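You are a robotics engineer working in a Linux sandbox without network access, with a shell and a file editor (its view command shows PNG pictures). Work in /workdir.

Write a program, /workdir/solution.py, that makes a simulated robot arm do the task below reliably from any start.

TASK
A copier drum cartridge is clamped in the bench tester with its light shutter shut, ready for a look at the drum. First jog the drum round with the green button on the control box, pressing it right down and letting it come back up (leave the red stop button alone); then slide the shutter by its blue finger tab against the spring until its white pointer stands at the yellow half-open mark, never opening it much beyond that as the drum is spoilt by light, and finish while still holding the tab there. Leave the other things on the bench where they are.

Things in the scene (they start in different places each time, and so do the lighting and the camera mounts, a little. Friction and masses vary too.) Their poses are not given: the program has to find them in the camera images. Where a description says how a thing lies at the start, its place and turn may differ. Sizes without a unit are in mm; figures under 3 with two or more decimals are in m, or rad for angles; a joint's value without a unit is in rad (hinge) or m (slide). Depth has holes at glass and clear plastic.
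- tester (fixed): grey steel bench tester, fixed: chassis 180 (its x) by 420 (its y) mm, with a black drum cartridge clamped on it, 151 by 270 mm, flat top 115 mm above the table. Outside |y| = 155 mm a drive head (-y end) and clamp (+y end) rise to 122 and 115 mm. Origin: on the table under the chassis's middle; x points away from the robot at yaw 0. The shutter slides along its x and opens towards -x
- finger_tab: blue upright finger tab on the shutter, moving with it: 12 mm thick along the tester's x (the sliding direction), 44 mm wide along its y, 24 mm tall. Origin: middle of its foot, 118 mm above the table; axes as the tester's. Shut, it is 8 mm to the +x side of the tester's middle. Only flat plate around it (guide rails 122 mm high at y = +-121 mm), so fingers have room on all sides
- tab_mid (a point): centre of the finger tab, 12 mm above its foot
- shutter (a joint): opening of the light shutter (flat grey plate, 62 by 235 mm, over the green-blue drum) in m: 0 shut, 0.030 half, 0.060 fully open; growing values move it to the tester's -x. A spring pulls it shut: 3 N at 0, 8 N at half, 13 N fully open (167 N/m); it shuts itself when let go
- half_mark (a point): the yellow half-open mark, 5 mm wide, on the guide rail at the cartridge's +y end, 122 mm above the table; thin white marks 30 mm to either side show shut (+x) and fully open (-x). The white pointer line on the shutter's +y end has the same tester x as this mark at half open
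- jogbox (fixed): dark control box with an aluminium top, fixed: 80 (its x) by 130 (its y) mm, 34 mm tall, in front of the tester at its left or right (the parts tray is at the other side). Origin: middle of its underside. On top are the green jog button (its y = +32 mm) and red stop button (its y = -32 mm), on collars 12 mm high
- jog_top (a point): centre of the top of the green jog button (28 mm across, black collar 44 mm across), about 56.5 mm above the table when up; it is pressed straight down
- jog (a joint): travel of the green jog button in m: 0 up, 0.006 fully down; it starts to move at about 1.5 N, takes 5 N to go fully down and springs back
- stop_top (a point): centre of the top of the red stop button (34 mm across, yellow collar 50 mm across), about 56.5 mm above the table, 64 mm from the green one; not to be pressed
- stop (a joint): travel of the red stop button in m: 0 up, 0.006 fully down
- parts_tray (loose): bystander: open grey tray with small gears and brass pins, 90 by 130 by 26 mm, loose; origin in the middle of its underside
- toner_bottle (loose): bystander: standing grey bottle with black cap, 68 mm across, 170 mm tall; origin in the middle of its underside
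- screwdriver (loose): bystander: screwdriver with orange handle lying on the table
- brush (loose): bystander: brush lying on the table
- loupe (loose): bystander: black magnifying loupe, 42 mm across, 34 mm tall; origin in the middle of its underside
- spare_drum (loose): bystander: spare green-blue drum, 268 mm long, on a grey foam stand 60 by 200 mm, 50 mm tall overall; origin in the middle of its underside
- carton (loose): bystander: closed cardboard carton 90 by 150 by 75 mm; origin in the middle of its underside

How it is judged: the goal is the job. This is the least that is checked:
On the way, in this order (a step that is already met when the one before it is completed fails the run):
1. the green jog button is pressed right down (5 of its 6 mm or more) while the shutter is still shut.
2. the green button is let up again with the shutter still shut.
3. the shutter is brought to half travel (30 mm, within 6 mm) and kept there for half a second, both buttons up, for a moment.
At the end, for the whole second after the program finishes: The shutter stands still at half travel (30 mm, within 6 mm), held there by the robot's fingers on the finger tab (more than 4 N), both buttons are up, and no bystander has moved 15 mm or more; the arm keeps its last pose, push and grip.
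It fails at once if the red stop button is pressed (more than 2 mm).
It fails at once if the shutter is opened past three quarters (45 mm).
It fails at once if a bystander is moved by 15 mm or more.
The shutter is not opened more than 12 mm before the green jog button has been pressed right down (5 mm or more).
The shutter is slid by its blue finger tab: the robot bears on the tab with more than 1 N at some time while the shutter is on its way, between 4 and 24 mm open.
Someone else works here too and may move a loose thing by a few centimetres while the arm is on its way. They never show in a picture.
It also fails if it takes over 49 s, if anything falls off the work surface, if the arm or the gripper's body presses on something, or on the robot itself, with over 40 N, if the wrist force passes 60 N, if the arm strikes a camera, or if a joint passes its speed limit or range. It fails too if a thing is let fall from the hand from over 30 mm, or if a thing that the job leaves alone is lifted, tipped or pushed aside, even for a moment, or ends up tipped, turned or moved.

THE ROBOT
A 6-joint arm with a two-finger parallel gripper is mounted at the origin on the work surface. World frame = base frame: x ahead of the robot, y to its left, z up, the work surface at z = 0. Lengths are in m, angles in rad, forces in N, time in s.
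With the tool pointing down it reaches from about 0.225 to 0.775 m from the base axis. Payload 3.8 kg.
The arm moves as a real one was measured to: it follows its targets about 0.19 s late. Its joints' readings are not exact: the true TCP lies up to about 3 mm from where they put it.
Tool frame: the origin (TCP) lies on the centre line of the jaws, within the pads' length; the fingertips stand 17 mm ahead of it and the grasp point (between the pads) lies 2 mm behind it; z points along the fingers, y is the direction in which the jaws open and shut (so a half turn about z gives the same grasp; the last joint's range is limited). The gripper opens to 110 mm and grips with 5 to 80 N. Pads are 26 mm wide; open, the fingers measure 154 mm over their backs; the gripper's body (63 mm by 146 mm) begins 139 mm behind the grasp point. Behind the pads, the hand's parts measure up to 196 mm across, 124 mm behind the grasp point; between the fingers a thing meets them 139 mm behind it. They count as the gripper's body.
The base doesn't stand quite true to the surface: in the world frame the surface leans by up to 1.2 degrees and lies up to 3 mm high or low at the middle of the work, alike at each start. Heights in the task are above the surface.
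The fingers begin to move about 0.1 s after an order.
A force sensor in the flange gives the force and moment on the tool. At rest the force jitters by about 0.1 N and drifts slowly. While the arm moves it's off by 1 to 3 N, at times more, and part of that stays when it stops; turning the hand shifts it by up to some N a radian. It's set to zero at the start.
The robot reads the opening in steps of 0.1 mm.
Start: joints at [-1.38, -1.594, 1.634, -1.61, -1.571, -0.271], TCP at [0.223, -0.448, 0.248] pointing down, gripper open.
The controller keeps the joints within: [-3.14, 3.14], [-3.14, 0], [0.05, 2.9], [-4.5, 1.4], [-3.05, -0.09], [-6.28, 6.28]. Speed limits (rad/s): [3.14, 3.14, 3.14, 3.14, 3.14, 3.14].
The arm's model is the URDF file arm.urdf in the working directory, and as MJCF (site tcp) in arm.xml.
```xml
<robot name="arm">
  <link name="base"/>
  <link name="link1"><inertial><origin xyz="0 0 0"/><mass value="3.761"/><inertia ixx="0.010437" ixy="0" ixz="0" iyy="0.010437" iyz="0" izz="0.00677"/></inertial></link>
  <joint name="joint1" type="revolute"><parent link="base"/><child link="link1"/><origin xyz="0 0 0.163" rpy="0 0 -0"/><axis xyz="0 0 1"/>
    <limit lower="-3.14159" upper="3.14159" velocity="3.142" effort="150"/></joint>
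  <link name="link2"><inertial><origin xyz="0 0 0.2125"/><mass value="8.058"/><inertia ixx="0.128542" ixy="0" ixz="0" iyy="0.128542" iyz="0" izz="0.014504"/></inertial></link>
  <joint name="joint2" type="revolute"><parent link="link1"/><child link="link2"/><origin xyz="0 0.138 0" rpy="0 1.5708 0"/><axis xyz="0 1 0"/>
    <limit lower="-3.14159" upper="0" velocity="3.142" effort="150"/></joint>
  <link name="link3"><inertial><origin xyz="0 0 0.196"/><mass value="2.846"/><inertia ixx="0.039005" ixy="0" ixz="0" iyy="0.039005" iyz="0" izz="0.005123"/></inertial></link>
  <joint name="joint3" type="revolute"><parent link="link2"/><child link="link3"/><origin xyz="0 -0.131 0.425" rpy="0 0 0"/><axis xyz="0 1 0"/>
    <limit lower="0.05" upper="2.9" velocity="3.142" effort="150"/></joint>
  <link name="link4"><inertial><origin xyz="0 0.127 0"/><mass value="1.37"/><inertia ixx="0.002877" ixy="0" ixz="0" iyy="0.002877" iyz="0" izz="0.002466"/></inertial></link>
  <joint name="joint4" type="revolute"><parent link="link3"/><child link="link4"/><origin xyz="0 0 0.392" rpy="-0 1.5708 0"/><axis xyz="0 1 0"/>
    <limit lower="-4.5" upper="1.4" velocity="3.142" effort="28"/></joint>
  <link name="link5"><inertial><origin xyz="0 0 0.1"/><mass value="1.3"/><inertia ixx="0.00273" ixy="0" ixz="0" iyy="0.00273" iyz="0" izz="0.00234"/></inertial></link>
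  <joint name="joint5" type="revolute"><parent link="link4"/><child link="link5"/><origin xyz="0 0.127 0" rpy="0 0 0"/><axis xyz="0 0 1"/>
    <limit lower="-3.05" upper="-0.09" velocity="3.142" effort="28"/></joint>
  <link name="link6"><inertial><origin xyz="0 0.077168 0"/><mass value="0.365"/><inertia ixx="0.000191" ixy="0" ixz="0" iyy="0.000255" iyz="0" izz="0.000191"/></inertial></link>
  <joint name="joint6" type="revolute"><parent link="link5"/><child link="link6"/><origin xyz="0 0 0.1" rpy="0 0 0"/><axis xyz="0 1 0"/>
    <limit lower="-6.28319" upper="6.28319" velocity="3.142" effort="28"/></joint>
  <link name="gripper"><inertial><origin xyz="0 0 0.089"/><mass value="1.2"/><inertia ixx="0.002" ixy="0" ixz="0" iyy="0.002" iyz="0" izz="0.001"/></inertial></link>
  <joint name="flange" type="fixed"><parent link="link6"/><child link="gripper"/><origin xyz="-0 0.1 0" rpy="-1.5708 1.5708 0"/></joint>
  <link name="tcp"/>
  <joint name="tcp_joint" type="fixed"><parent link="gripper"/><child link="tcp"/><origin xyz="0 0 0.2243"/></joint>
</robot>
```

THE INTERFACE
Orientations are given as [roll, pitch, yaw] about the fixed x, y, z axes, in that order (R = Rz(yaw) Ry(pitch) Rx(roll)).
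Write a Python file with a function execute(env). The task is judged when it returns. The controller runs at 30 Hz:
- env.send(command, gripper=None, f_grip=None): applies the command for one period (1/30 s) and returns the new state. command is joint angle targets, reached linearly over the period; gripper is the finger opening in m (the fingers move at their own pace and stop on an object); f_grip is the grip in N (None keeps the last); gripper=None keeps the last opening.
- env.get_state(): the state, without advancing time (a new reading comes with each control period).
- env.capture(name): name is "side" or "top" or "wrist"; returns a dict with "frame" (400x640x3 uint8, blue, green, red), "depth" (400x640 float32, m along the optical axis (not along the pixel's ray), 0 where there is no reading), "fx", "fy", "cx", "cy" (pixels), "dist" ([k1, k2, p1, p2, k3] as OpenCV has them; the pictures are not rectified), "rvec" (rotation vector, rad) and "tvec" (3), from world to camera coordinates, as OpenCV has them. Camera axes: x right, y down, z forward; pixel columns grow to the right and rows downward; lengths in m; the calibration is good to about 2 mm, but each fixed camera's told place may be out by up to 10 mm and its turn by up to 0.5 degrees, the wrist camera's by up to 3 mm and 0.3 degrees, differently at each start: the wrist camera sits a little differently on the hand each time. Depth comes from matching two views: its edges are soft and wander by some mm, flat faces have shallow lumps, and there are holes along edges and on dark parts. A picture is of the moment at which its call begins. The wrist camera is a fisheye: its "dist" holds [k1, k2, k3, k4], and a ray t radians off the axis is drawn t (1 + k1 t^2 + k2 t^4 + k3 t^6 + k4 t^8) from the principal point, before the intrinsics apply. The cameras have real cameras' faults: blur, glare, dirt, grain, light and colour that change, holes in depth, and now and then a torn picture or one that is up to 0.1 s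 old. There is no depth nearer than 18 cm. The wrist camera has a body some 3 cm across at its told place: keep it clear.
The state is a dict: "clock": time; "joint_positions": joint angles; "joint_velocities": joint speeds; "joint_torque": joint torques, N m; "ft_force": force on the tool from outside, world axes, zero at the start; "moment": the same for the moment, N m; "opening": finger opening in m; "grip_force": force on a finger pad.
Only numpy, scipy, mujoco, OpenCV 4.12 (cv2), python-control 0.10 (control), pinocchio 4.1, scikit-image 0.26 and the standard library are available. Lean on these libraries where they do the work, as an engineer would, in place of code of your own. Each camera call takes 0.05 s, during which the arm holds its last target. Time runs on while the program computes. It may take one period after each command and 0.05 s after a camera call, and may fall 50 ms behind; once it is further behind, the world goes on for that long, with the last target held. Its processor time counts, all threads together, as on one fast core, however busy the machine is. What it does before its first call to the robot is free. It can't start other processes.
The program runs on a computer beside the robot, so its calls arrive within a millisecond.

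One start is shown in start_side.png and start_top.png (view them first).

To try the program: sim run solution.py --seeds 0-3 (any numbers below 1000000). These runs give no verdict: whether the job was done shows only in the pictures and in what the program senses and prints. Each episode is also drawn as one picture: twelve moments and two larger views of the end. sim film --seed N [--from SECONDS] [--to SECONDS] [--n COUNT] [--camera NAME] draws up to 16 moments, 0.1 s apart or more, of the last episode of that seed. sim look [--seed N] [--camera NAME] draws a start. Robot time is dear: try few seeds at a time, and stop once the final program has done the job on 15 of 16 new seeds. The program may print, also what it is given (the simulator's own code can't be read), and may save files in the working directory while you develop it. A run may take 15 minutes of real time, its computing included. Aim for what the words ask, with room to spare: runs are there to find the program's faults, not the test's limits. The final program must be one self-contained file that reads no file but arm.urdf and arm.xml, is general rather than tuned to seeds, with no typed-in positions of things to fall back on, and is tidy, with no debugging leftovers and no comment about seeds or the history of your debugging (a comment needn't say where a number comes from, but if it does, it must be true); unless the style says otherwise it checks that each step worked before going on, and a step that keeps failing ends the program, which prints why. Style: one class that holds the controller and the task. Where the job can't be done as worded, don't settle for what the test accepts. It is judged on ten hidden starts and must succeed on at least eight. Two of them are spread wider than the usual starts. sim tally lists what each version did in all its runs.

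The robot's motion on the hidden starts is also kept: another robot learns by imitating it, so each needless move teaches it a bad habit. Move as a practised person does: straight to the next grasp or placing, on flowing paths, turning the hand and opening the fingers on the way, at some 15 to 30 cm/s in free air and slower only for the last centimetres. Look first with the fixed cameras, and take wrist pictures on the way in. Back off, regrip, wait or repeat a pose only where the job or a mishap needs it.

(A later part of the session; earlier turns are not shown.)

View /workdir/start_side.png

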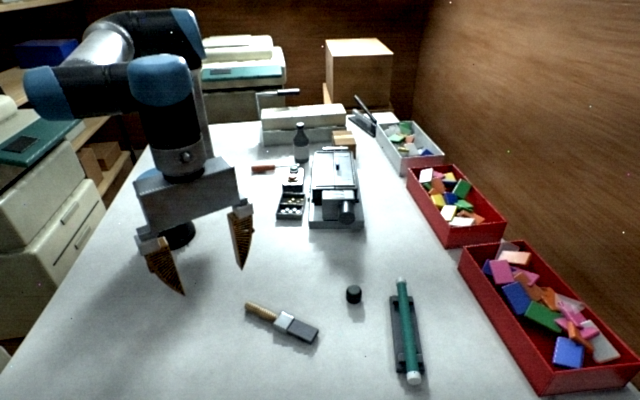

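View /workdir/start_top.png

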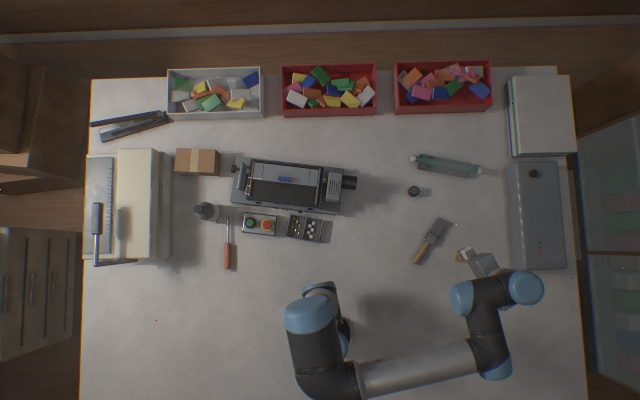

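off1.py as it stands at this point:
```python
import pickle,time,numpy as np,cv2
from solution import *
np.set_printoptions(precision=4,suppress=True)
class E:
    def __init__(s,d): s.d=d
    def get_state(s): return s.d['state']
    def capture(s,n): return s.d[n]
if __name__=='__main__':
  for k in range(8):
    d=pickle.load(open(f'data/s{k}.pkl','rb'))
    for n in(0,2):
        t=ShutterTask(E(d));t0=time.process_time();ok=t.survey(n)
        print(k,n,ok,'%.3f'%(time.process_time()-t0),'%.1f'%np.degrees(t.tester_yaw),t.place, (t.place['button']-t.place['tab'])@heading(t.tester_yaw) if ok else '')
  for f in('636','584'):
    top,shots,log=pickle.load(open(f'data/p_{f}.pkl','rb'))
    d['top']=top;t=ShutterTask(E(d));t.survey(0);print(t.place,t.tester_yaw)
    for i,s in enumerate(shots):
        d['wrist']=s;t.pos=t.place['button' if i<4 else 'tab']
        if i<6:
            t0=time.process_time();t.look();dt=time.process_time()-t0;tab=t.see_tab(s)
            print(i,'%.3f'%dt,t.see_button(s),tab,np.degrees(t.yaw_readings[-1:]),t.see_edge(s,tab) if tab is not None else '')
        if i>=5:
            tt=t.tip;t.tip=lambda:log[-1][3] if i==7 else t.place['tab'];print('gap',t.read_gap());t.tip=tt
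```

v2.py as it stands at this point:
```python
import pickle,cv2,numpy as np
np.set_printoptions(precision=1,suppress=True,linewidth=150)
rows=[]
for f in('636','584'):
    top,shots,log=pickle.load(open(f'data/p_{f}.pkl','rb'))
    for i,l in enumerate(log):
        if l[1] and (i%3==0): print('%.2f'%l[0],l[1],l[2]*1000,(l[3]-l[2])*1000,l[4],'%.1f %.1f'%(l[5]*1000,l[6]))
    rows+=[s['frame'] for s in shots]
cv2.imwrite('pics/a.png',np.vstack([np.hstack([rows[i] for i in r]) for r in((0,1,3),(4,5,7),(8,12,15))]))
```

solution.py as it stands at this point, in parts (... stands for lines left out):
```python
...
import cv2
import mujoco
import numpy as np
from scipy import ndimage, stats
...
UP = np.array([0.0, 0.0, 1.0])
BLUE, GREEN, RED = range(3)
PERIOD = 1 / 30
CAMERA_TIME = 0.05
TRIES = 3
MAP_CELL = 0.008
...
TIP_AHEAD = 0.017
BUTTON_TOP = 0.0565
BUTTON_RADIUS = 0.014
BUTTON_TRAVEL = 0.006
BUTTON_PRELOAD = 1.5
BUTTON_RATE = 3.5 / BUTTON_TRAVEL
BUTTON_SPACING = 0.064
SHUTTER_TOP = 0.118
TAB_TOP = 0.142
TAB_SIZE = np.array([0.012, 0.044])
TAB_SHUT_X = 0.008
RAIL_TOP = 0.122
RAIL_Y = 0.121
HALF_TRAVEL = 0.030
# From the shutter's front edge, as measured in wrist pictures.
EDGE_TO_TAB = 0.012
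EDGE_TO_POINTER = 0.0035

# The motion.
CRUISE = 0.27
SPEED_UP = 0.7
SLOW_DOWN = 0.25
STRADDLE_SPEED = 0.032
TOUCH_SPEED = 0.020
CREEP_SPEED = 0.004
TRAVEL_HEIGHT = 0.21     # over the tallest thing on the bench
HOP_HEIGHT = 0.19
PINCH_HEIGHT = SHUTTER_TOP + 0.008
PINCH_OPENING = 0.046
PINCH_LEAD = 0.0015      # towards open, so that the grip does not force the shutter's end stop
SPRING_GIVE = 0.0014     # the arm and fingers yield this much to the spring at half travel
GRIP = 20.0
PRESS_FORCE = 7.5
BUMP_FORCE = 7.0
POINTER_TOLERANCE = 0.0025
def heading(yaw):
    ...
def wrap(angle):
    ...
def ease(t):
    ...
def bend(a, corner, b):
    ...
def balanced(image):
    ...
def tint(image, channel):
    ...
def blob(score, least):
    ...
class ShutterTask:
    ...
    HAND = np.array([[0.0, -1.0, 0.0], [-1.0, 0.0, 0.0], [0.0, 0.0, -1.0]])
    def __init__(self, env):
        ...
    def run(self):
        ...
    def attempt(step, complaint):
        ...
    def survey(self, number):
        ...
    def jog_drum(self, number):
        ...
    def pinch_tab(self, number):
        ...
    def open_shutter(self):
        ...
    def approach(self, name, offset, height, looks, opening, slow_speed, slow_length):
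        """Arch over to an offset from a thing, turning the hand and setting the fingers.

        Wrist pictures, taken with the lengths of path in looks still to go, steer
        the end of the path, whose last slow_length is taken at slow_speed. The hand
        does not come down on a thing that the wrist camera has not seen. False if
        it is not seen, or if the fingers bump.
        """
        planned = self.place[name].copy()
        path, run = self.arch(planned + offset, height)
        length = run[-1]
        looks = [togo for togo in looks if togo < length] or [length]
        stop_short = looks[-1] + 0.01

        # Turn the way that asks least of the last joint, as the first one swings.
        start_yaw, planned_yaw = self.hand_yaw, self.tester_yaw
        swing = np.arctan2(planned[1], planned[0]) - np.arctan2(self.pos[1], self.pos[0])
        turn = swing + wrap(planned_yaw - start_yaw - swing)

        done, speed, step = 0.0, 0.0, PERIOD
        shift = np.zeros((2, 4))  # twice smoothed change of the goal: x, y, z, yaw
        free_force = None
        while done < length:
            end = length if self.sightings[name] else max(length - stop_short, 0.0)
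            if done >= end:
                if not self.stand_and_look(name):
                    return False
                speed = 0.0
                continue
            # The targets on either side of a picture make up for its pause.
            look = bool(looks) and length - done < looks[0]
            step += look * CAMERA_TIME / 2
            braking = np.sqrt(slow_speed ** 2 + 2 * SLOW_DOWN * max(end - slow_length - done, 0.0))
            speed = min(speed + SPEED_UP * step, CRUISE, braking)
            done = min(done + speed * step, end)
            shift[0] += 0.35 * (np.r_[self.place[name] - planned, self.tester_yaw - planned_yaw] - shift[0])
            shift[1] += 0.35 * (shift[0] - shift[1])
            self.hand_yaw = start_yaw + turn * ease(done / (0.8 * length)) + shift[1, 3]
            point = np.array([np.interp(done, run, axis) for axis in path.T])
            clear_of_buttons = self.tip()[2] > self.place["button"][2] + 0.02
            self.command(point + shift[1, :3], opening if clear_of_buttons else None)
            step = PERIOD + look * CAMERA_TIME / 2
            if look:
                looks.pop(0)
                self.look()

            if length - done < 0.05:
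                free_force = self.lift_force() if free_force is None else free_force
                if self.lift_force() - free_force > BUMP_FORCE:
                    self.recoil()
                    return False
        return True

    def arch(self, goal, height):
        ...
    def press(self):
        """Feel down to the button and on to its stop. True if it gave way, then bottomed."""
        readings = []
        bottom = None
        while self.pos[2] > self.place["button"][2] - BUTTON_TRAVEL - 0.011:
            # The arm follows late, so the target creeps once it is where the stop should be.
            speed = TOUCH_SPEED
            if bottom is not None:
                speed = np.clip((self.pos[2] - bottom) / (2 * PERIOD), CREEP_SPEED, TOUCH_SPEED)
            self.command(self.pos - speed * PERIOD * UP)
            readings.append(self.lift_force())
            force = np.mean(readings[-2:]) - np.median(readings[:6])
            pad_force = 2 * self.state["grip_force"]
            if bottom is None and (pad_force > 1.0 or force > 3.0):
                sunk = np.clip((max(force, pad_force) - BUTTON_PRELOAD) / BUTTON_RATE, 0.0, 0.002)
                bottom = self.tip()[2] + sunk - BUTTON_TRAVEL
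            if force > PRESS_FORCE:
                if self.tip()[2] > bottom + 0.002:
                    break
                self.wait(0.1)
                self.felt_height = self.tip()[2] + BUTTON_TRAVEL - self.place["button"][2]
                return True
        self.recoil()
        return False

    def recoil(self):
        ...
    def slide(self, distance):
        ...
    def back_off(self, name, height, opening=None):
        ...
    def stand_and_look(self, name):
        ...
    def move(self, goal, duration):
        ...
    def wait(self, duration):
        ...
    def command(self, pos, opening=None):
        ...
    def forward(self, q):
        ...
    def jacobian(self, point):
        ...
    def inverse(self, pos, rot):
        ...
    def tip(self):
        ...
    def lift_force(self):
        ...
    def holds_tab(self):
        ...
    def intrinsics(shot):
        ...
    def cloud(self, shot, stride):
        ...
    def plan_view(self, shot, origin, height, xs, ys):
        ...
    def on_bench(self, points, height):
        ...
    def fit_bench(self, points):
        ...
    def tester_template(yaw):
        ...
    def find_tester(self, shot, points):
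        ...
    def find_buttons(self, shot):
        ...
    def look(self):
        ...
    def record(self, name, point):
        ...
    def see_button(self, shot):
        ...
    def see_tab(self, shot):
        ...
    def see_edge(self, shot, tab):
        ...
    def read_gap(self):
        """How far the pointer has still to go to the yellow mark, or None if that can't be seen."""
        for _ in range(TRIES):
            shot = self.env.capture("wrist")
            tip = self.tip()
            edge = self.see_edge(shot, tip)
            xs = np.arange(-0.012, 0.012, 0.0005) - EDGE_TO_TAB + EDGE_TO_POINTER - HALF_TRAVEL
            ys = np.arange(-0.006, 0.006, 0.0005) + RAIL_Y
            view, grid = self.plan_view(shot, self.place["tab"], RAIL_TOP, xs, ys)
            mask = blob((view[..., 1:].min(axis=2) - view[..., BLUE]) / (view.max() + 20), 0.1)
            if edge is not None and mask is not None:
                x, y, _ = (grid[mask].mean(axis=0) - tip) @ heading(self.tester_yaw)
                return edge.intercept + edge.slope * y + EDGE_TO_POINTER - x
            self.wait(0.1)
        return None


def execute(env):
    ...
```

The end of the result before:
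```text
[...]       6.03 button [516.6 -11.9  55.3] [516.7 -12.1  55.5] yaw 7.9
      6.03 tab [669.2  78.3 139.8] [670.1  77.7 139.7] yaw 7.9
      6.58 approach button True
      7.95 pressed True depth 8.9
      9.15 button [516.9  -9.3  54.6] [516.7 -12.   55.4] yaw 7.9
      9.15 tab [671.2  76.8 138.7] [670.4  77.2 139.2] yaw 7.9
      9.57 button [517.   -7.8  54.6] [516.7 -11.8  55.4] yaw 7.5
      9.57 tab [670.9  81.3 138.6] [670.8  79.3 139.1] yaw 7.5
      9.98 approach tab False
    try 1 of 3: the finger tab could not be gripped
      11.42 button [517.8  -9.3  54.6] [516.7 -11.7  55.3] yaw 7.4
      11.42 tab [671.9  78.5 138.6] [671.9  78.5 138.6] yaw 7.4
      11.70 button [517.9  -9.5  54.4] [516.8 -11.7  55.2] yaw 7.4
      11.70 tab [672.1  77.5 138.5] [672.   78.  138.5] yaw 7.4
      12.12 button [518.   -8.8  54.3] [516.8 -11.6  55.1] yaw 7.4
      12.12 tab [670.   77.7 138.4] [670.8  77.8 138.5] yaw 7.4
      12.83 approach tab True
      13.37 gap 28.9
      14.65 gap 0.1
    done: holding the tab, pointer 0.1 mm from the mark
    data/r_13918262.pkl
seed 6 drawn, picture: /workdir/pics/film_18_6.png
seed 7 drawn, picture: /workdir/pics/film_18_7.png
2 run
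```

```bash
cd /workdir; python3 - <<'E'
from off1 import *
t=ShutterTask(E(pickle.load(open('data/s0.pkl','rb'))))
for f,a,b in(('13916394',3.9,5),('13918262',7.0,8.0)):
  log,shots=pickle.load(open(f'data/r_{f}.pkl','rb'))
  for q,k,s in log[::2]:
    if a<s['clock']<b: print('%.2f %.1f'%(s['clock'],t.forward(s['joint_positions'])[0][2]*1e3),s['ft_force'].round(1),round(s['grip_force'],1))
  print()
E
```

```text
3.97 58.9 [-5.5 -5.9 -0.3] 0.0
4.03 57.5 [-5.4 -7.   0.3] 0.0
4.10 56.2 [-5.3 -7.   0.2] 0.0
4.17 54.9 [-5.8 -7.3  0.3] 0.0
4.23 53.5 [-4.8 -7.1  0.4] 0.0
4.30 52.2 [-5.7 -7.1  0.5] 0.0
4.37 50.8 [-5.3 -6.9 -0.3] 0.0
4.43 49.5 [-5.4 -7.2  0.6] 0.0
4.50 48.2 [-5.1 -7.8 -0.2] 0.0
4.57 46.8 [-5.9 -7.1  1.7] 0.5
4.63 45.5 [-7.6 -7.   2.3] 1.0
4.70 44.2 [-7.6 -7.1  2.5] 1.3
4.77 43.1 [-9.1 -7.9  8.7] 4.4
4.83 42.5 [-12.9  -7.6  17.7] 9.4
4.90 42.2 [-15.9  -7.7  24.3] 12.6
4.97 42.0 [-17.2  -8.2  27.4] 14.2

7.05 57.8 [-5.3 -1.8  0.4] 0.0
7.12 56.4 [-4.7 -2.3  0.8] 0.0
7.18 55.1 [-4.9 -1.7  0.8] 0.0
7.25 53.8 [-5.1 -1.8  0.7] 0.0
7.32 52.5 [-5.1 -1.1  2.4] 0.9
7.38 51.2 [-6.  -1.   3.5] 1.3
7.45 50.0 [-5.8 -1.5  3.7] 1.6
7.52 48.9 [-6.6 -1.3  4.4] 1.9
7.58 48.2 [-6.6 -1.7  4.8] 2.1
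7.65 47.7 [-5.9 -1.4  4.8] 2.2
7.72 47.3 [-6.6 -1.2  5.5] 2.3
7.78 46.9 [-6.5 -1.2  6.3] 3.0
7.85 46.8 [-7.5 -0.7  9.1] 4.3
7.92 46.6 [-8.8 -0.8 11.5] 5.4
7.98 46.5 [-9.1 -0.9 12.8] 6.2
```

```bash
cd /workdir; python3 - <<'E'
s=open('solution.py').read()
a='''                if self.tip()[2] > bottom + 0.002:
                    break
                self.wait(0.1)
                self.felt_height = self.tip()[2] + BUTTON_TRAVEL - self.place["button"][2]
                return True
'''
b='''                # A stop met too soon or too low is the collar, not the button's.
                stop = self.tip()[2]
                felt_height = stop + BUTTON_TRAVEL - self.place["button"][2]
                if stop > bottom + 0.001 or felt_height < -0.0075:
                    break
                self.felt_height = felt_height
                self.wait(0.1)
                return True
'''
assert a in s
s=s.replace(a,b)
a='''                self.wait(0.1)
                return True
'''
s=s.replace(a,'''                self.wait(0.1)
                print(f"jog button down {1000 * (bottom + BUTTON_TRAVEL - stop):.1f} mm, at its stop")
                return True
''')
open('solution.py','w').write(s)
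E
sim run solution.py --seeds 100-107
```

```text
seed 100: ran (10.93 s)
  peaks (forces smoothed over 0.04 s; joint_speed as a share of its limit): {'wrist_N': 12.97, 'joint_speed': 0.28}
  printed:
    jog button down 6.2 mm, at its stop
    done: holding the tab, pointer 0.2 mm from the mark
seed 101: ran (9.37 s)
  peaks (forces smoothed over 0.04 s; joint_speed as a share of its limit): {'wrist_N': 13.04, 'joint_speed': 0.63}
  printed:
    jog button down 6.4 mm, at its stop
    done: holding the tab, pointer 0.4 mm from the mark
seed 102: ran (10.23 s)
  peaks (forces smoothed over 0.04 s; joint_speed as a share of its limit): {'wrist_N': 12.85, 'joint_speed': 0.41}
  printed:
    jog button down 6.5 mm, at its stop
    done: holding the tab, pointer 0.0 mm from the mark
seed 103: ran (10.43 s)
  peaks (forces smoothed over 0.04 s; joint_speed as a share of its limit): {'wrist_N': 12.45, 'joint_speed': 0.42}
  printed:
    jog button down 6.3 mm, at its stop
    done: holding the tab, pointer 0.1 mm from the mark
seed 104: ran (11.0 s)
  peaks (forces smoothed over 0.04 s; joint_speed as a share of its limit): {'wrist_N': 13.27, 'joint_speed': 0.26}
  printed:
    jog button down 6.3 mm, at its stop
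    done: holding the tab, pointer 0.1 mm from the mark
seed 105: ran (9.83 s)
  peaks (forces smoothed over 0.04 s; joint_speed as a share of its limit): {'wrist_N': 14.33, 'joint_speed': 0.58}
  printed:
    jog button down 6.3 mm, at its stop
    done: holding the tab, pointer 0.2 mm from the mark
seed 106: ran (10.37 s)
  peaks (forces smoothed over 0.04 s; joint_speed as a share of its limit): {'wrist_N': 12.91, 'joint_speed': 0.48}
  printed:
    jog button down 6.3 mm, at its stop
    done: holding the tab, pointer 0.5 mm from the mark
seed 107: ran (9.83 s)
  peaks (forces smoothed over 0.04 s; joint_speed as a share of its limit): {'wrist_N': 12.51, 'joint_speed': 0.6}
  printed:
    jog button down 6.6 mm, at its stop
    done: holding the tab, pointer 0.3 mm from the mark
seed 100 drawn, picture: /workdir/pics/film_26_100.png
seed 101 drawn, picture: /workdir/pics/film_26_101.png
seed 102 drawn, picture: /workdir/pics/film_26_102.png
seed 103 drawn, picture: /workdir/pics/film_26_103.png
seed 104 drawn, picture: /workdir/pics/film_26_104.png
seed 105 drawn, picture: /workdir/pics/film_26_105.png
seed 106 drawn, picture: /workdir/pics/film_26_106.png
seed 107 drawn, picture: /workdir/pics/film_26_107.png
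8 run
```

```bash
cd /workdir; sim run solution.py --seeds 108-115 | grep -v drawn; python3 - <<'E'
import cv2,glob,numpy as np
ims=[]
for s in range(100,116):
    im=cv2.imread(glob.glob(f'pics/film_*_{s}.png')[0]); c=im[745:985,140:440].copy(); c=cv2.resize(c,None,fx=1.5,fy=1.5); cv2.putText(c,str(s),(5,25),0,.8,(0,0,255),2); ims.append(c)
cv2.imwrite('pics/a.png',np.vstack([np.hstack(ims[i:i+4]) for i in range(0,16,4)]))
E
sim tally; sim film --seed 104 --from 3.6 --to 9 --n 12 --camera wrist
```

View /workdir/pics/a.png

```text
seed 108: ran (9.73 s)
  peaks (forces smoothed over 0.04 s; joint_speed as a share of its limit): {'wrist_N': 12.23, 'joint_speed': 0.65}
  printed:
    jog button down 6.4 mm, at its stop
    done: holding the tab, pointer 0.1 mm from the mark
seed 109: ran (10.87 s)
  peaks (forces smoothed over 0.04 s; joint_speed as a share of its limit): {'wrist_N': 13.0, 'joint_speed': 0.29}
  printed:
    jog button down 6.4 mm, at its stop
    done: holding the tab, pointer 0.5 mm from the mark
seed 110: ran (11.27 s)
  peaks (forces smoothed over 0.04 s; joint_speed as a share of its limit): {'wrist_N': 12.52, 'joint_speed': 0.31}
  printed:
    jog button down 6.6 mm, at its stop
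    done: holding the tab, pointer 0.0 mm from the mark
seed 111: ran (10.2 s)
  peaks (forces smoothed over 0.04 s; joint_speed as a share of its limit): {'wrist_N': 13.0, 'joint_speed': 0.4}
  printed:
    jog button down 6.2 mm, at its stop
    done: holding the tab, pointer 0.1 mm from the mark
seed 112: ran (11.07 s)
  peaks (forces smoothed over 0.04 s; joint_speed as a share of its limit): {'wrist_N': 12.65, 'joint_speed': 0.27}
  printed:
    jog button down 6.4 mm, at its stop
    done: holding the tab, pointer 0.0 mm from the mark
seed 113: ran (9.73 s)
  peaks (forces smoothed over 0.04 s; joint_speed as a share of its limit): {'wrist_N': 12.92, 'joint_speed': 0.65}
  printed:
    jog button down 6.4 mm, at its stop
    done: holding the tab, pointer 0.1 mm from the mark
seed 114: ran (10.0 s)
  peaks (forces smoothed over 0.04 s; joint_speed as a share of its limit): {'wrist_N': 12.88, 'joint_speed': 0.5}
  printed:
    jog button down 6.3 mm, at its stop
    done: holding the tab, pointer 0.5 mm from the mark
seed 115: ran (9.83 s)
  peaks (forces smoothed over 0.04 s; joint_speed as a share of its limit): {'wrist_N': 13.56, 'joint_speed': 0.46}
  printed:
    jog button down 7.2 mm, at its stop
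    done: holding the tab, pointer 0.3 mm from the mark
8 run
version 1, probe.py: 8 runs, on seeds 0-7; peak wrist force 0 N, highest fall 0 mm, largest shift of a thing to be left alone 0 mm
version 2, probe2.py: 2 runs, on seeds 0-1; peak wrist force 23 N, highest fall 0 mm, largest shift of a thing to be left alone 0 mm
version 3, dbg.py: 4 runs, on seeds 2-5; peak wrist force 13 N, highest fall 0 mm, largest shift of a thing to be left alone 0 mm
version 4, fault.py: 2 runs, on seeds 6-7; peak wrist force 62 N, highest fall 0 mm, largest shift of a thing to be left alone 0 mm
version 5, fault.py: 2 runs, on seeds 6-7; peak wrist force 28 N, highest fall 0 mm, largest shift of a thing to be left alone 0 mm
version 6, solution.py as it stands: 16 runs, on seeds 100-115; peak wrist force 14 N, highest fall 0 mm, largest shift of a thing to be left alone 0 mm
picture: /workdir/pics/part_0_104.png
```

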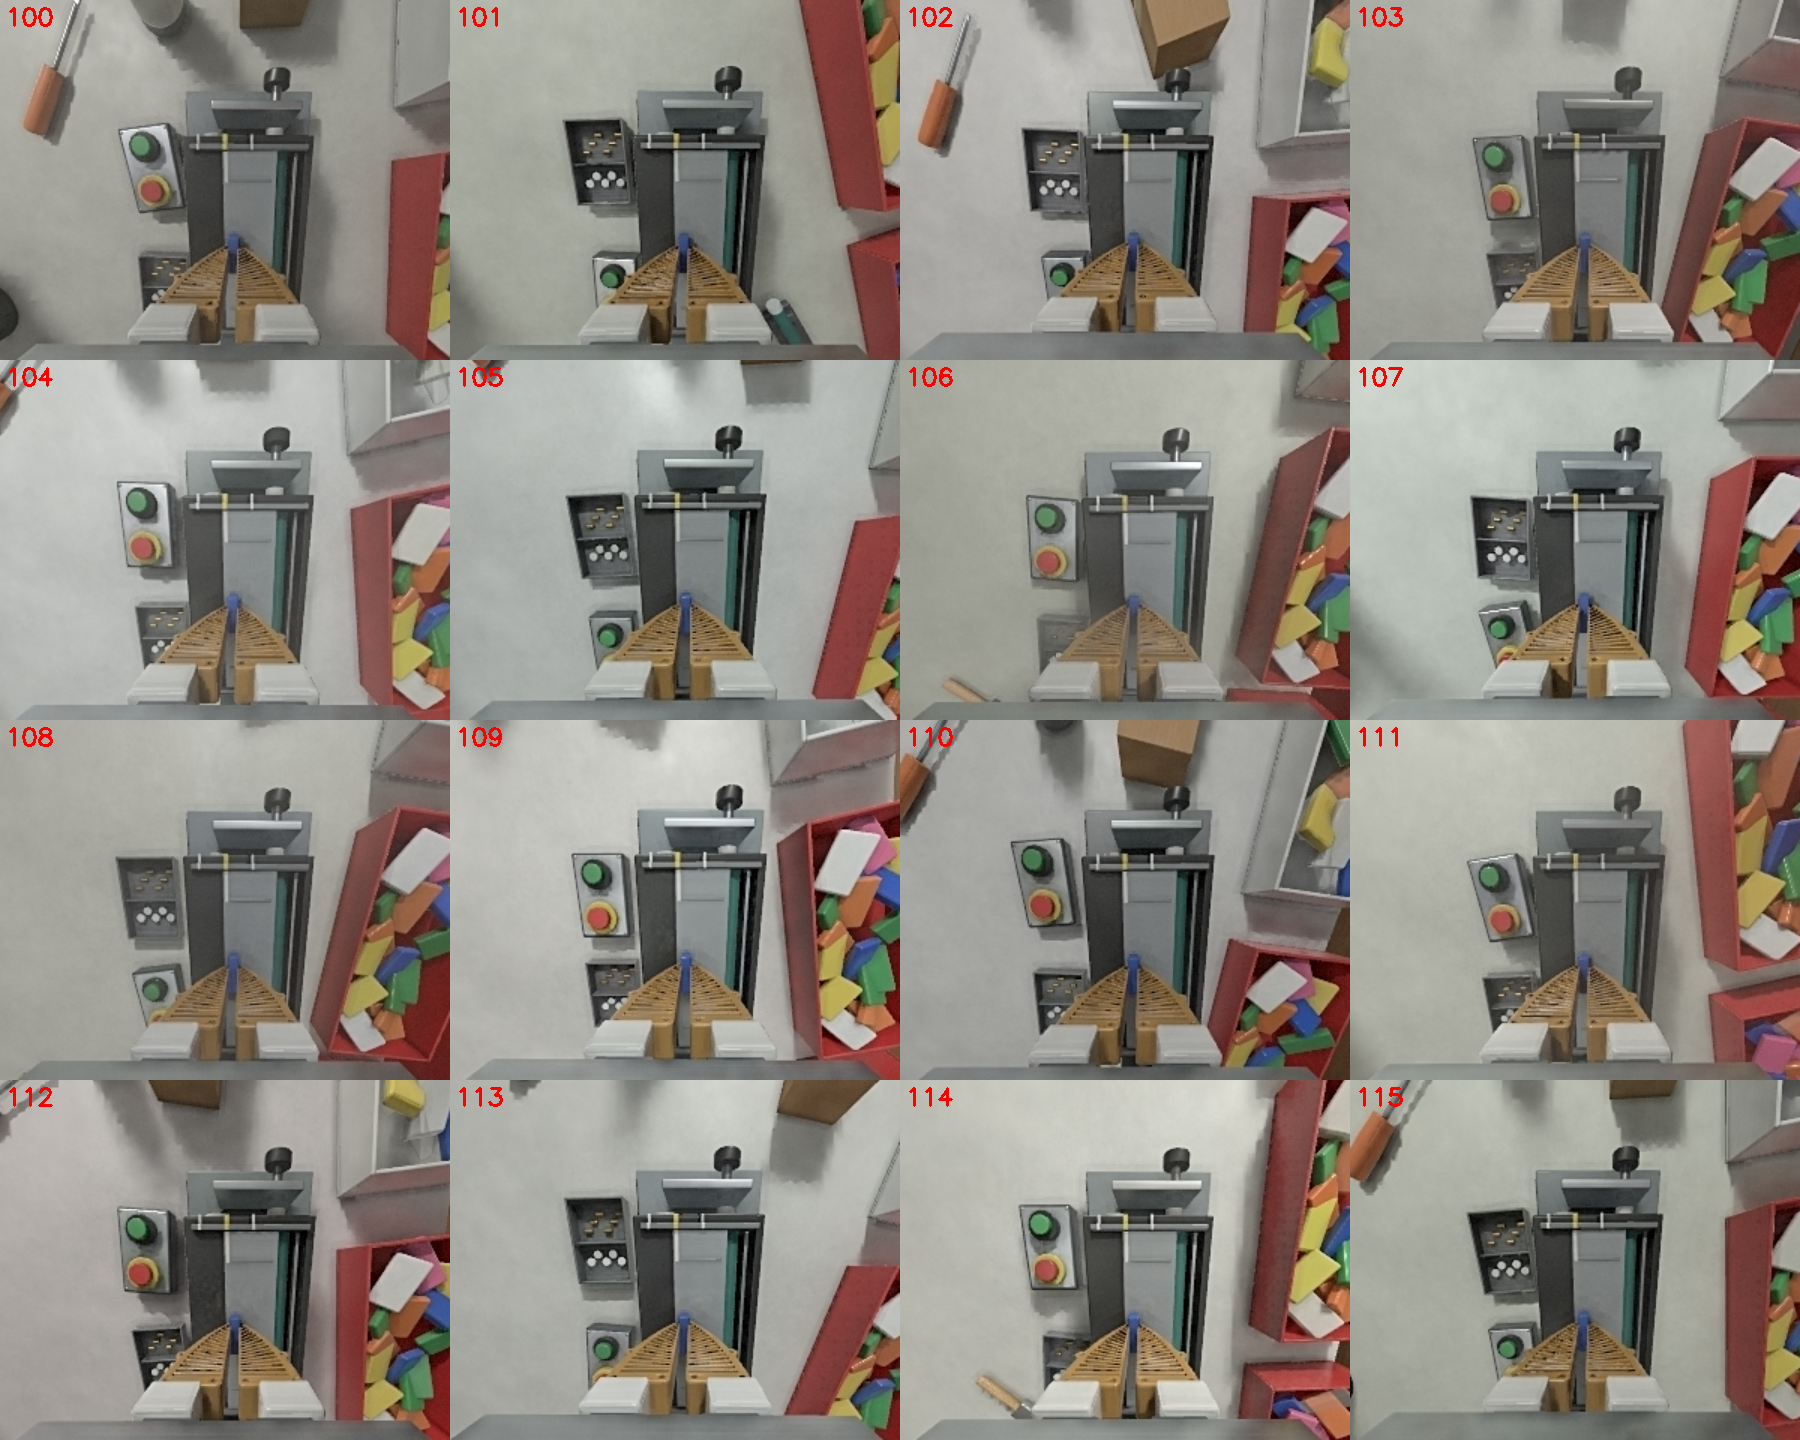

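```bash
cd /workdir; cat > kin.py <<'E'
import numpy as np, itertools
from solution import *
class Env:
    def __init__(s): s.q=np.array([-1.38,-1.594,1.634,-1.61,-1.571,-.271]);s.u=s.q.copy();s.peak=0
    def get_state(s): return dict(joint_positions=s.q.copy(),ft_force=np.zeros(3))
    def run(s,u0,u1,T):
        for a in np.linspace(0,1,6)[1:]:
            v=(u0+a*(u1-u0)-s.q)/.11; s.q=s.q+v*T/5; s.peak=max(s.peak,abs(v).max())
    def send(s,q,**k): s.run(s.u,q,1/30);s.u=q;return s.get_state()
res=[];bad=[]
for x,y,yaw,side in itertools.product((.5,.6,.73),(-.2,-.1,0,.25),np.radians((-45,-20,0,20,45)),(-.08,.14)):
    e=Env();t=ShutterTask(e);t.look=lambda:e.run(e.u,e.u,.05);t.tester_yaw=yaw
    tab=np.array([x,y,.142]);t.place=dict(tab=tab,button=tab+heading(yaw)@[-.165,side,-.0855]);t.sightings=dict(tab=[1],button=[1])
    try:
        t.approach('button',.008*UP,.21,(.2,.13,.06),0,.02,0);t.approach('tab',-.016*UP,.19,(.07,.024),.046,.032,.022)
        res.append((round(e.peak/3.14,2),x,y,round(np.degrees(yaw)),side))
    except RuntimeError as r: bad.append((x,y,yaw,side,str(r)))
print(sorted(res)[-8:],sum(r[0]>1 for r in res),len(res),bad)
E
python3 kin.py
python3 - <<'E'
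s=open('solution.py').read()
def rep(a,b):
    global s
    assert s.count(a)==1,a
    s=s.replace(a,b)
rep("CRUISE = 0.27\n","CRUISE = 0.27\nTURN_SPEED = 1.8         # of the last joint, at most\n")
rep('''start_yaw - swing)
''','''start_yaw - swing)
        turn_length = 0.8 * length
        # The eased turn peaks at 1.5 times its mean rate.
        cruise = min(CRUISE, TURN_SPEED * turn_length / max(1.5 * abs(turn - swing), 1e-6))
''')
rep("step, CRUISE, braking","step, cruise, braking")
rep("ease(done / (0.8 * length))","ease(done / turn_length)")
open('solution.py','w').write(s)
E
python3 kin.py
```

View /workdir/pics/part_0_104.png

```text
[(np.float64(1.27), 0.6, -0.2, 20, -0.08), (np.float64(1.32), 0.5, -0.1, 20, -0.08), (np.float64(1.33), 0.5, -0.2, 0, -0.08), (np.float64(1.44), 0.6, -0.2, 45, 0.14), (np.float64(1.45), 0.5, -0.1, 45, -0.08), (np.float64(1.53), 0.5, -0.2, 20, -0.08), (np.float64(1.71), 0.5, -0.2, 45, -0.08), (np.float64(1.72), 0.5, -0.2, 45, 0.14)] 15 120 []
[(np.float64(0.7), 0.5, -0.1, 0, -0.08), (np.float64(0.7), 0.5, 0, 45, 0.14), (np.float64(0.7), 0.6, -0.2, 0, -0.08), (np.float64(0.7), 0.6, -0.2, 45, 0.14), (np.float64(0.71), 0.5, -0.1, 20, -0.08), (np.float64(0.71), 0.5, -0.1, 20, 0.14), (np.float64(0.72), 0.5, -0.2, 45, 0.14), (np.float64(0.73), 0.5, -0.2, -20, -0.08)] 0 120 []
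```

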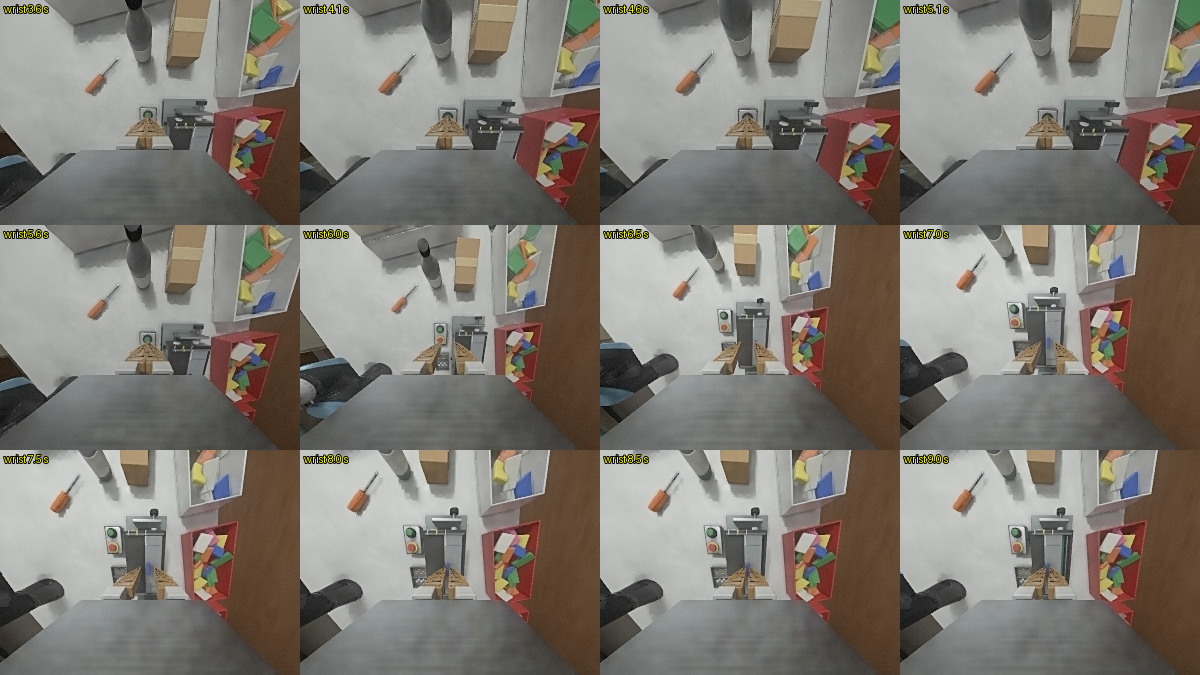

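```bash
cd /workdir; sed -i 's/# of the last joint, at most/# peak rate planned for the last joint/' solution.py; sed -n 1,200p solution.py; sim run solution.py --seeds 200-215 | grep -v -e drawn -e printed: | sed 's/peaks (.*): //'; sim tally | tail -1; python3 - <<'E'
import cv2,glob,numpy as np
ims=[]
for s in range(200,216):
    im=cv2.imread(glob.glob(f'pics/film_*_{s}.png')[0]); c=im[745:985,140:440].copy(); c=cv2.resize(c,None,fx=1.5,fy=1.5); cv2.putText(c,str(s),(5,25),0,.8,(0,0,255),2); ims.append(c)
cv2.imwrite('pics/a.png',np.vstack([np.hstack(ims[i:i+4]) for i in range(0,16,4)]))
E
```

View /workdir/pics/a.png

```text
"""Jog the drum with the green button, then hold the light shutter half open.

A fixed camera gives the rough places of the tester and the button, and wrist
pictures taken on the way refine them. The button is pressed by feel with shut
fingers. The tab is pinched and slid until the pointer is seen at the mark.

Units are m, rad, N and s. The hand always points down, its jaws along the
tester's x and its camera on the side of the marks. The hand's position is that
of the point between the fingertips.
"""
import cv2
import mujoco
import numpy as np
from scipy import ndimage, stats

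cv2.setNumThreads(1)

UP = np.array([0.0, 0.0, 1.0])
BLUE, GREEN, RED = range(3)
PERIOD = 1 / 30
CAMERA_TIME = 0.05
TRIES = 3
MAP_CELL = 0.008

# The things; heights are above the bench.
TIP_AHEAD = 0.017
BUTTON_TOP = 0.0565
BUTTON_RADIUS = 0.014
BUTTON_TRAVEL = 0.006
BUTTON_PRELOAD = 1.5
BUTTON_RATE = 3.5 / BUTTON_TRAVEL
BUTTON_SPACING = 0.064
SHUTTER_TOP = 0.118
TAB_TOP = 0.142
TAB_SIZE = np.array([0.012, 0.044])
TAB_SHUT_X = 0.008
RAIL_TOP = 0.122
RAIL_Y = 0.121
HALF_TRAVEL = 0.030
# From the shutter's front edge, as measured in wrist pictures.
EDGE_TO_TAB = 0.012
EDGE_TO_POINTER = 0.0035

# The motion.
CRUISE = 0.27
TURN_SPEED = 1.8         # peak rate planned for the last joint
SPEED_UP = 0.7
SLOW_DOWN = 0.25
STRADDLE_SPEED = 0.032
TOUCH_SPEED = 0.020
CREEP_SPEED = 0.004
TRAVEL_HEIGHT = 0.21     # over the tallest thing on the bench
HOP_HEIGHT = 0.19
PINCH_HEIGHT = SHUTTER_TOP + 0.008
PINCH_OPENING = 0.046
PINCH_LEAD = 0.0015      # towards open, so that the grip does not force the shutter's end stop
SPRING_GIVE = 0.0014     # the arm and fingers yield this much to the spring at half travel
GRIP = 20.0
PRESS_FORCE = 7.5
BUMP_FORCE = 7.0
POINTER_TOLERANCE = 0.0025


def heading(yaw):
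    """Axes of a level frame turned by yaw, as columns."""
    return cv2.Rodrigues(yaw * UP)[0]


def wrap(angle):
    return (angle + np.pi) % (2 * np.pi) - np.pi


def ease(t):
    t = np.clip(t, 0.0, 1.0)
    return t * t * (3 - 2 * t)


def bend(a, corner, b):
    """Points of a curve from a to b that rounds off the corner."""
    t = np.linspace(0, 1, 30)[:, None]
    return (1 - t) ** 2 * a + 2 * t * (1 - t) * corner + t ** 2 * b


def balanced(image):
    """A mostly grey picture with the colour of the light taken out."""
    grey = np.maximum(np.median(image, axis=(0, 1)), 1)
    return image * (grey.mean() / grey)


def tint(image, channel):
    """How far a colour channel stands out from the others, in light or shade."""
    others = np.delete(image, channel, axis=2).max(axis=2)
    return (image[..., channel] - others) / (image.max(axis=2) + 20)


def blob(score, least):
    """Filled mask of the patch round the best score, or None if that is under least."""
    smooth = cv2.GaussianBlur(score, (0, 0), 2)
    peak = np.unravel_index(smooth.argmax(), smooth.shape)
    if smooth[peak] < least:
        return None
    labels, _ = ndimage.label(ndimage.binary_opening(score > 0.45 * smooth[peak]))
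    return ndimage.binary_fill_holes(labels == labels[peak]) if labels[peak] else None


class ShutterTask:
    """The arm's controller and the task."""

    # Tool axes in the tester's frame: fingers down, jaws along x, camera at +y.
    HAND = np.array([[0.0, -1.0, 0.0], [-1.0, 0.0, 0.0], [0.0, 0.0, -1.0]])

    def __init__(self, env):
        self.env = env
        self.model = mujoco.MjModel.from_xml_path("arm.xml")
        self.data = mujoco.MjData(self.model)
        self.templates = {yaw: self.tester_template(yaw) for yaw in np.radians(np.arange(-75, 76, 3))}
        self.state = env.get_state()

        # The pose last commanded.
        self.q = np.array(self.state["joint_positions"])
        self.pos, rot = self.forward(self.q)
        self.hand_yaw = np.arctan2(-rot[1, 1], -rot[0, 1])

        # What is known of the scene.
        self.bench = np.zeros(3)  # the surface z = a x + b y + c
        self.tester_yaw = 0.0
        self.place = {}           # middle of the top of "button" and of the shut "tab"
        self.sightings = {"button": [], "tab": []}
        self.yaw_readings = []
        self.felt_height = 0.0    # how much higher the button was felt than it was seen

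    # ---------------------------------------------------------------- the task

    def run(self):
        self.attempt(self.survey, "the tester and its green button were not found")
        self.attempt(self.jog_drum, "the green button could not be pressed right down")
        self.attempt(self.pinch_tab, "the finger tab could not be gripped")
        self.open_shutter()

    @staticmethod
    def attempt(step, complaint):
        for number in range(TRIES):
            if step(number):
                return
            print(f"try {number + 1} of {TRIES}: {complaint}")
        raise RuntimeError(complaint)

    def survey(self, number):
        """Rough places of the tab and the button; the last try is with the side camera."""
        shot = self.env.capture("top" if number < TRIES - 1 else "side")
        points = self.cloud(shot, 2)
        points = points[(np.abs(points[:, 0] - 0.5) < 0.35) & (np.abs(points[:, 1]) < 0.55)]
        return self.fit_bench(points) and self.find_tester(shot, points) and self.find_buttons(shot)

    def jog_drum(self, number):
        if number:
            self.back_off("button", TRAVEL_HEIGHT)
        arrived = self.approach("button", 0.008 * UP, TRAVEL_HEIGHT, looks=(0.20, 0.13, 0.06),
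                                opening=0.0, slow_speed=TOUCH_SPEED, slow_length=0.0)
        return arrived and self.press()

    def pinch_tab(self, number):
        """Let the button up by leaving for the tab, and shut the fingers on the tab."""
        if number:
            self.back_off("tab", HOP_HEIGHT, PINCH_OPENING)
        offset = heading(self.tester_yaw) @ [-PINCH_LEAD, 0.0, PINCH_HEIGHT - TAB_TOP + self.felt_height]
        if not self.approach("tab", offset, HOP_HEIGHT, looks=(0.07, 0.024),
                             opening=PINCH_OPENING, slow_speed=STRADDLE_SPEED, slow_length=0.022):
            return False
        for opening in np.linspace(PINCH_OPENING, 0.0, 12):
            self.command(self.pos, opening)
        for _ in range(15):
            if self.holds_tab():
                return True
            self.command(self.pos)
        return False

    def open_shutter(self):
        """Slide the pointer to the mark, see that it is there, and keep holding."""
        self.wait(2 * PERIOD)
        gap = self.read_gap()
        if gap is None or not -0.010 < gap - HALF_TRAVEL < 0.003:
            print("the pointer's start could not be read: sliding by the known half travel")
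            gap = HALF_TRAVEL - PINCH_LEAD
        # The grip may have drawn the arm off its target: go by where the hand really is.
        gap += (self.pos - self.tip()) @ heading(self.tester_yaw)[:, 0] + SPRING_GIVE
        for _ in range(TRIES):
            self.slide(gap)
            self.wait(0.35)
            if not self.holds_tab():
                raise RuntimeError("the tab slipped from the fingers")
            gap = self.read_gap()
            if gap is None or abs(gap) > 0.010:
                raise RuntimeError("the pointer was not seen near the yellow mark")
            if abs(gap) < POINTER_TOLERANCE:
                self.wait(0.3)
                print(f"done: holding the tab, pointer {1000 * abs(gap):.1f} mm from the mark")
                return
        raise RuntimeError("the pointer would not settle at the yellow mark")

seed 200: ran (10.43 s)
  {'wrist_N': 12.51, 'joint_speed': 0.35}
    jog button down 6.3 mm, at its stop
    done: holding the tab, pointer 0.3 mm from the mark
seed 201: ran (10.7 s)
  {'wrist_N': 13.36, 'joint_speed': 0.31}
    jog button down 6.2 mm, at its stop
    done: holding the tab, pointer 0.3 mm from the mark
seed 202: ran (9.97 s)
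  {'wrist_N': 12.73, 'joint_speed': 0.5}
    jog button down 6.6 mm, at its stop
    done: holding the tab, pointer 0.2 mm from the mark
seed 203: ran (10.9 s)
  {'wrist_N': 11.65, 'joint_speed': 0.24}
    jog button down 6.3 mm, at its stop
    done: holding the tab, pointer 0.0 mm from the mark
seed 204: ran (11.1 s)
  {'wrist_N': 12.74, 'joint_speed': 0.32}
    jog button down 6.8 mm, at its stop
    done: holding the tab, pointer 0.5 mm from the mark
seed 205: ran (10.33 s)
  {'wrist_N': 13.49, 'joint_speed': 0.4}
    jog button down 6.6 mm, at its stop
    done: holding the tab, pointer 0.0 mm from the mark
seed 206: ran (10.1 s)
  {'wrist_N': 14.08, 'joint_speed': 0.49}
    jog button down 6.4 mm, at its stop
    done: holding the tab, pointer 0.0 mm from the mark
seed 207: ran (9.87 s)
  {'wrist_N': 13.07, 'joint_speed': 0.62}
    jog button down 6.7 mm, at its stop
    done: holding the tab, pointer 0.1 mm from the mark
seed 208: ran (9.93 s)
  {'wrist_N': 13.46, 'joint_speed': 0.64}
    jog button down 6.2 mm, at its stop
    done: holding the tab, pointer 0.2 mm from the mark
seed 209: ran (9.97 s)
  {'wrist_N': 14.32, 'joint_speed': 0.55}
    jog button down 6.3 mm, at its stop
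    done: holding the tab, pointer 0.0 mm from the mark
seed 210: ran (9.83 s)
  {'wrist_N': 13.77, 'joint_speed': 0.63}
    jog button down 6.6 mm, at its stop
    done: holding the tab, pointer 0.5 mm from the mark
seed 211: ran (10.63 s)
  {'wrist_N': 12.68, 'joint_speed': 0.29}
    jog button down 6.2 mm, at its stop
    done: holding the tab, pointer 0.1 mm from the mark
seed 212: ran (9.8 s)
  {'wrist_N': 12.87, 'joint_speed': 0.61}
    jog button down 6.4 mm, at its stop
    done: holding the tab, pointer 0.5 mm from the mark
seed 213: ran (10.97 s)
  {'wrist_N': 14.35, 'joint_speed': 0.36}
    jog button down 6.3 mm, at its stop
    done: holding the tab, pointer 0.6 mm from the mark
seed 214: ran (9.6 s)
  {'wrist_N': 13.46, 'joint_speed': 0.63}
    jog button down 6.6 mm, at its stop
    done: holding the tab, pointer 0.1 mm from the mark
seed 215: ran (10.0 s)
  {'wrist_N': 13.72, 'joint_speed': 0.6}
    jog button down 6.9 mm, at its stop
    done: holding the tab, pointer 0.5 mm from the mark
16 run
version 7, solution.py as it stands: 16 runs, on seeds 200-215; peak wrist force 14 N, highest fall 0 mm, largest shift of a thing to be left alone 0 mm
```

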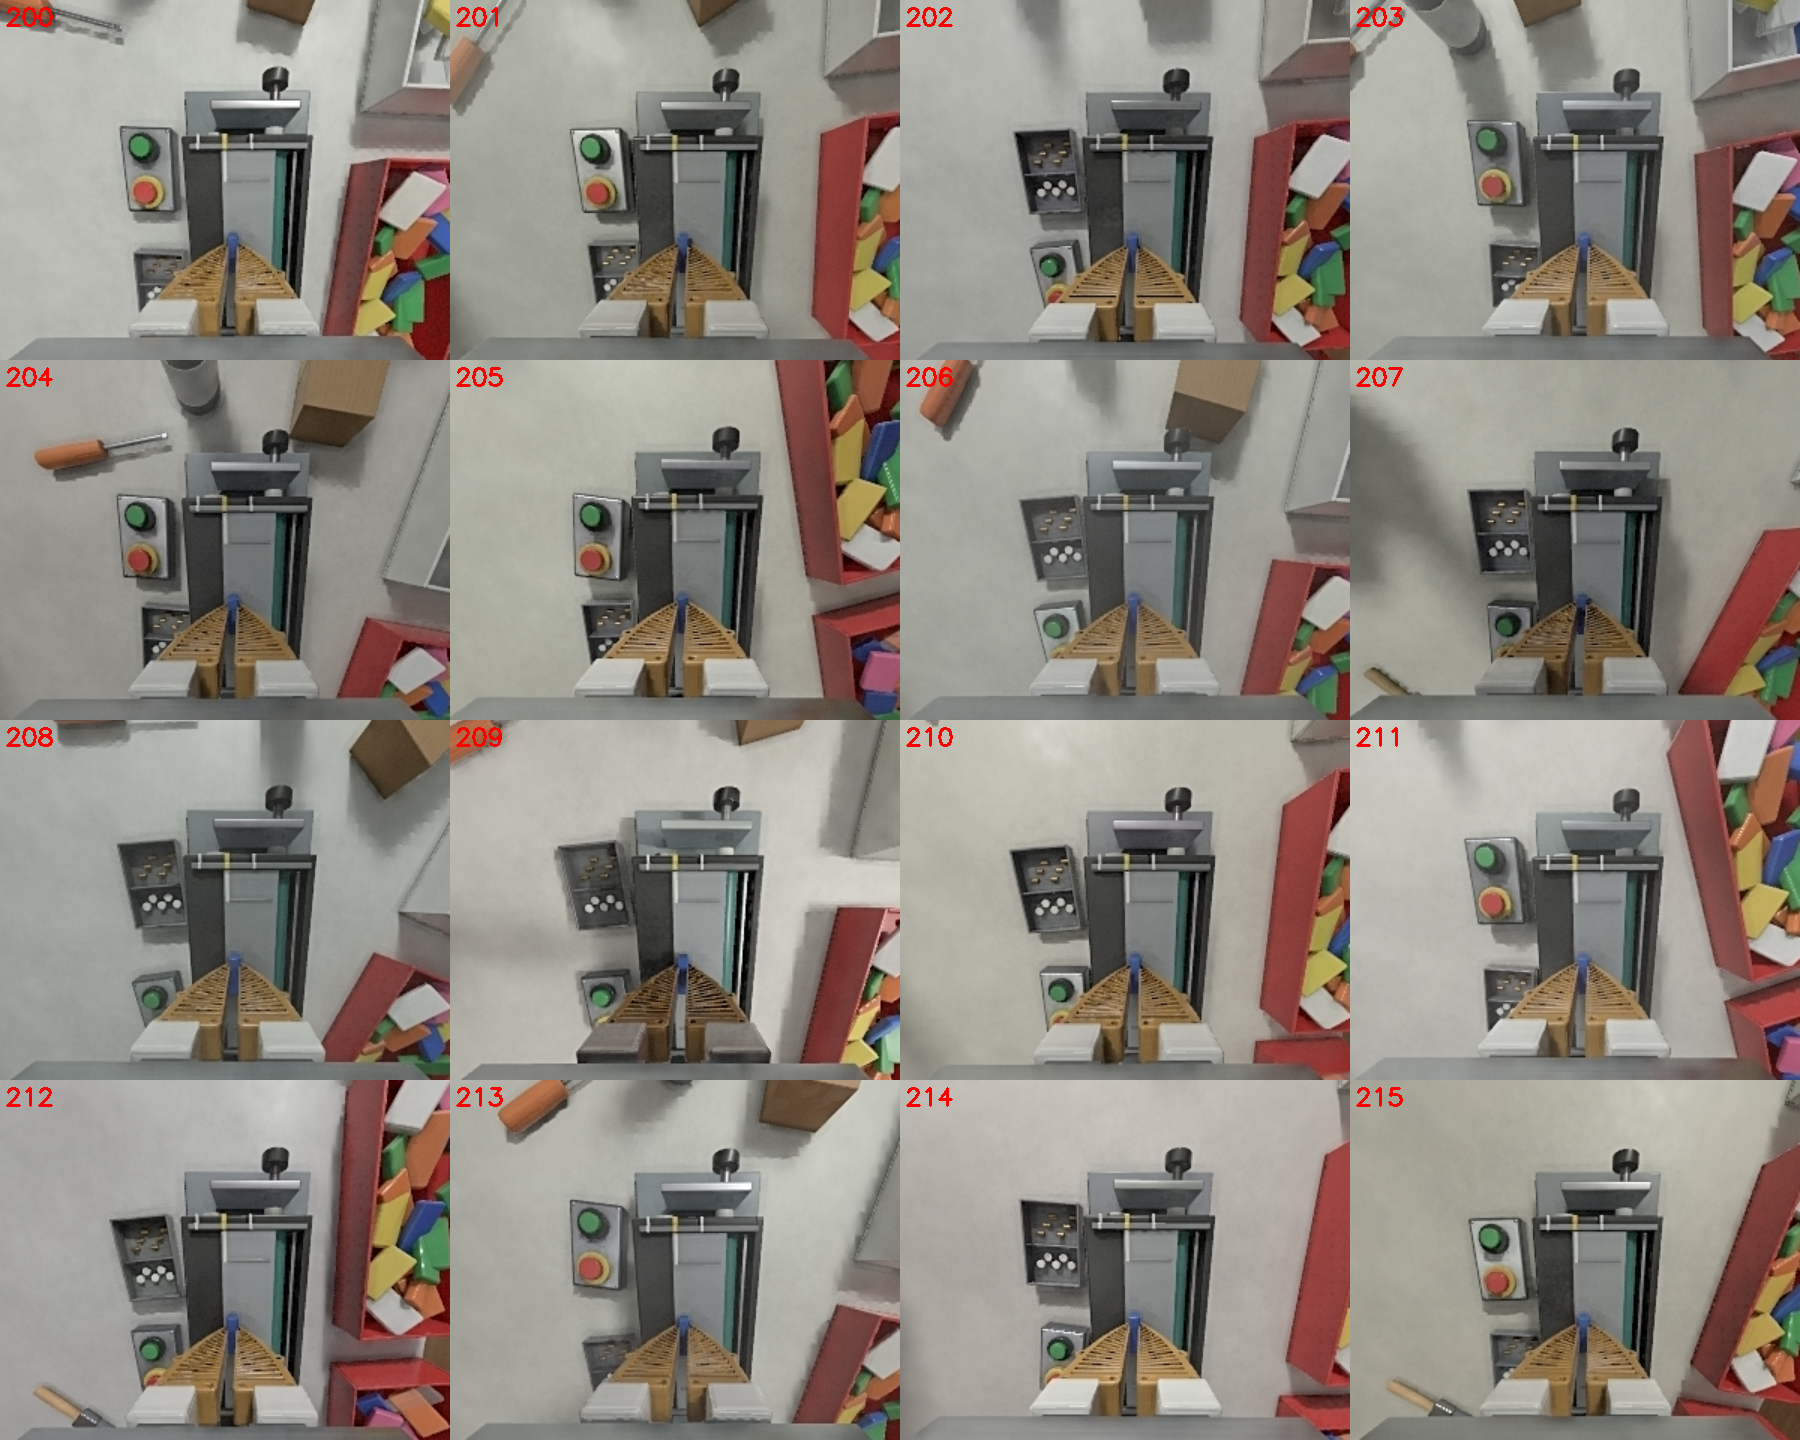

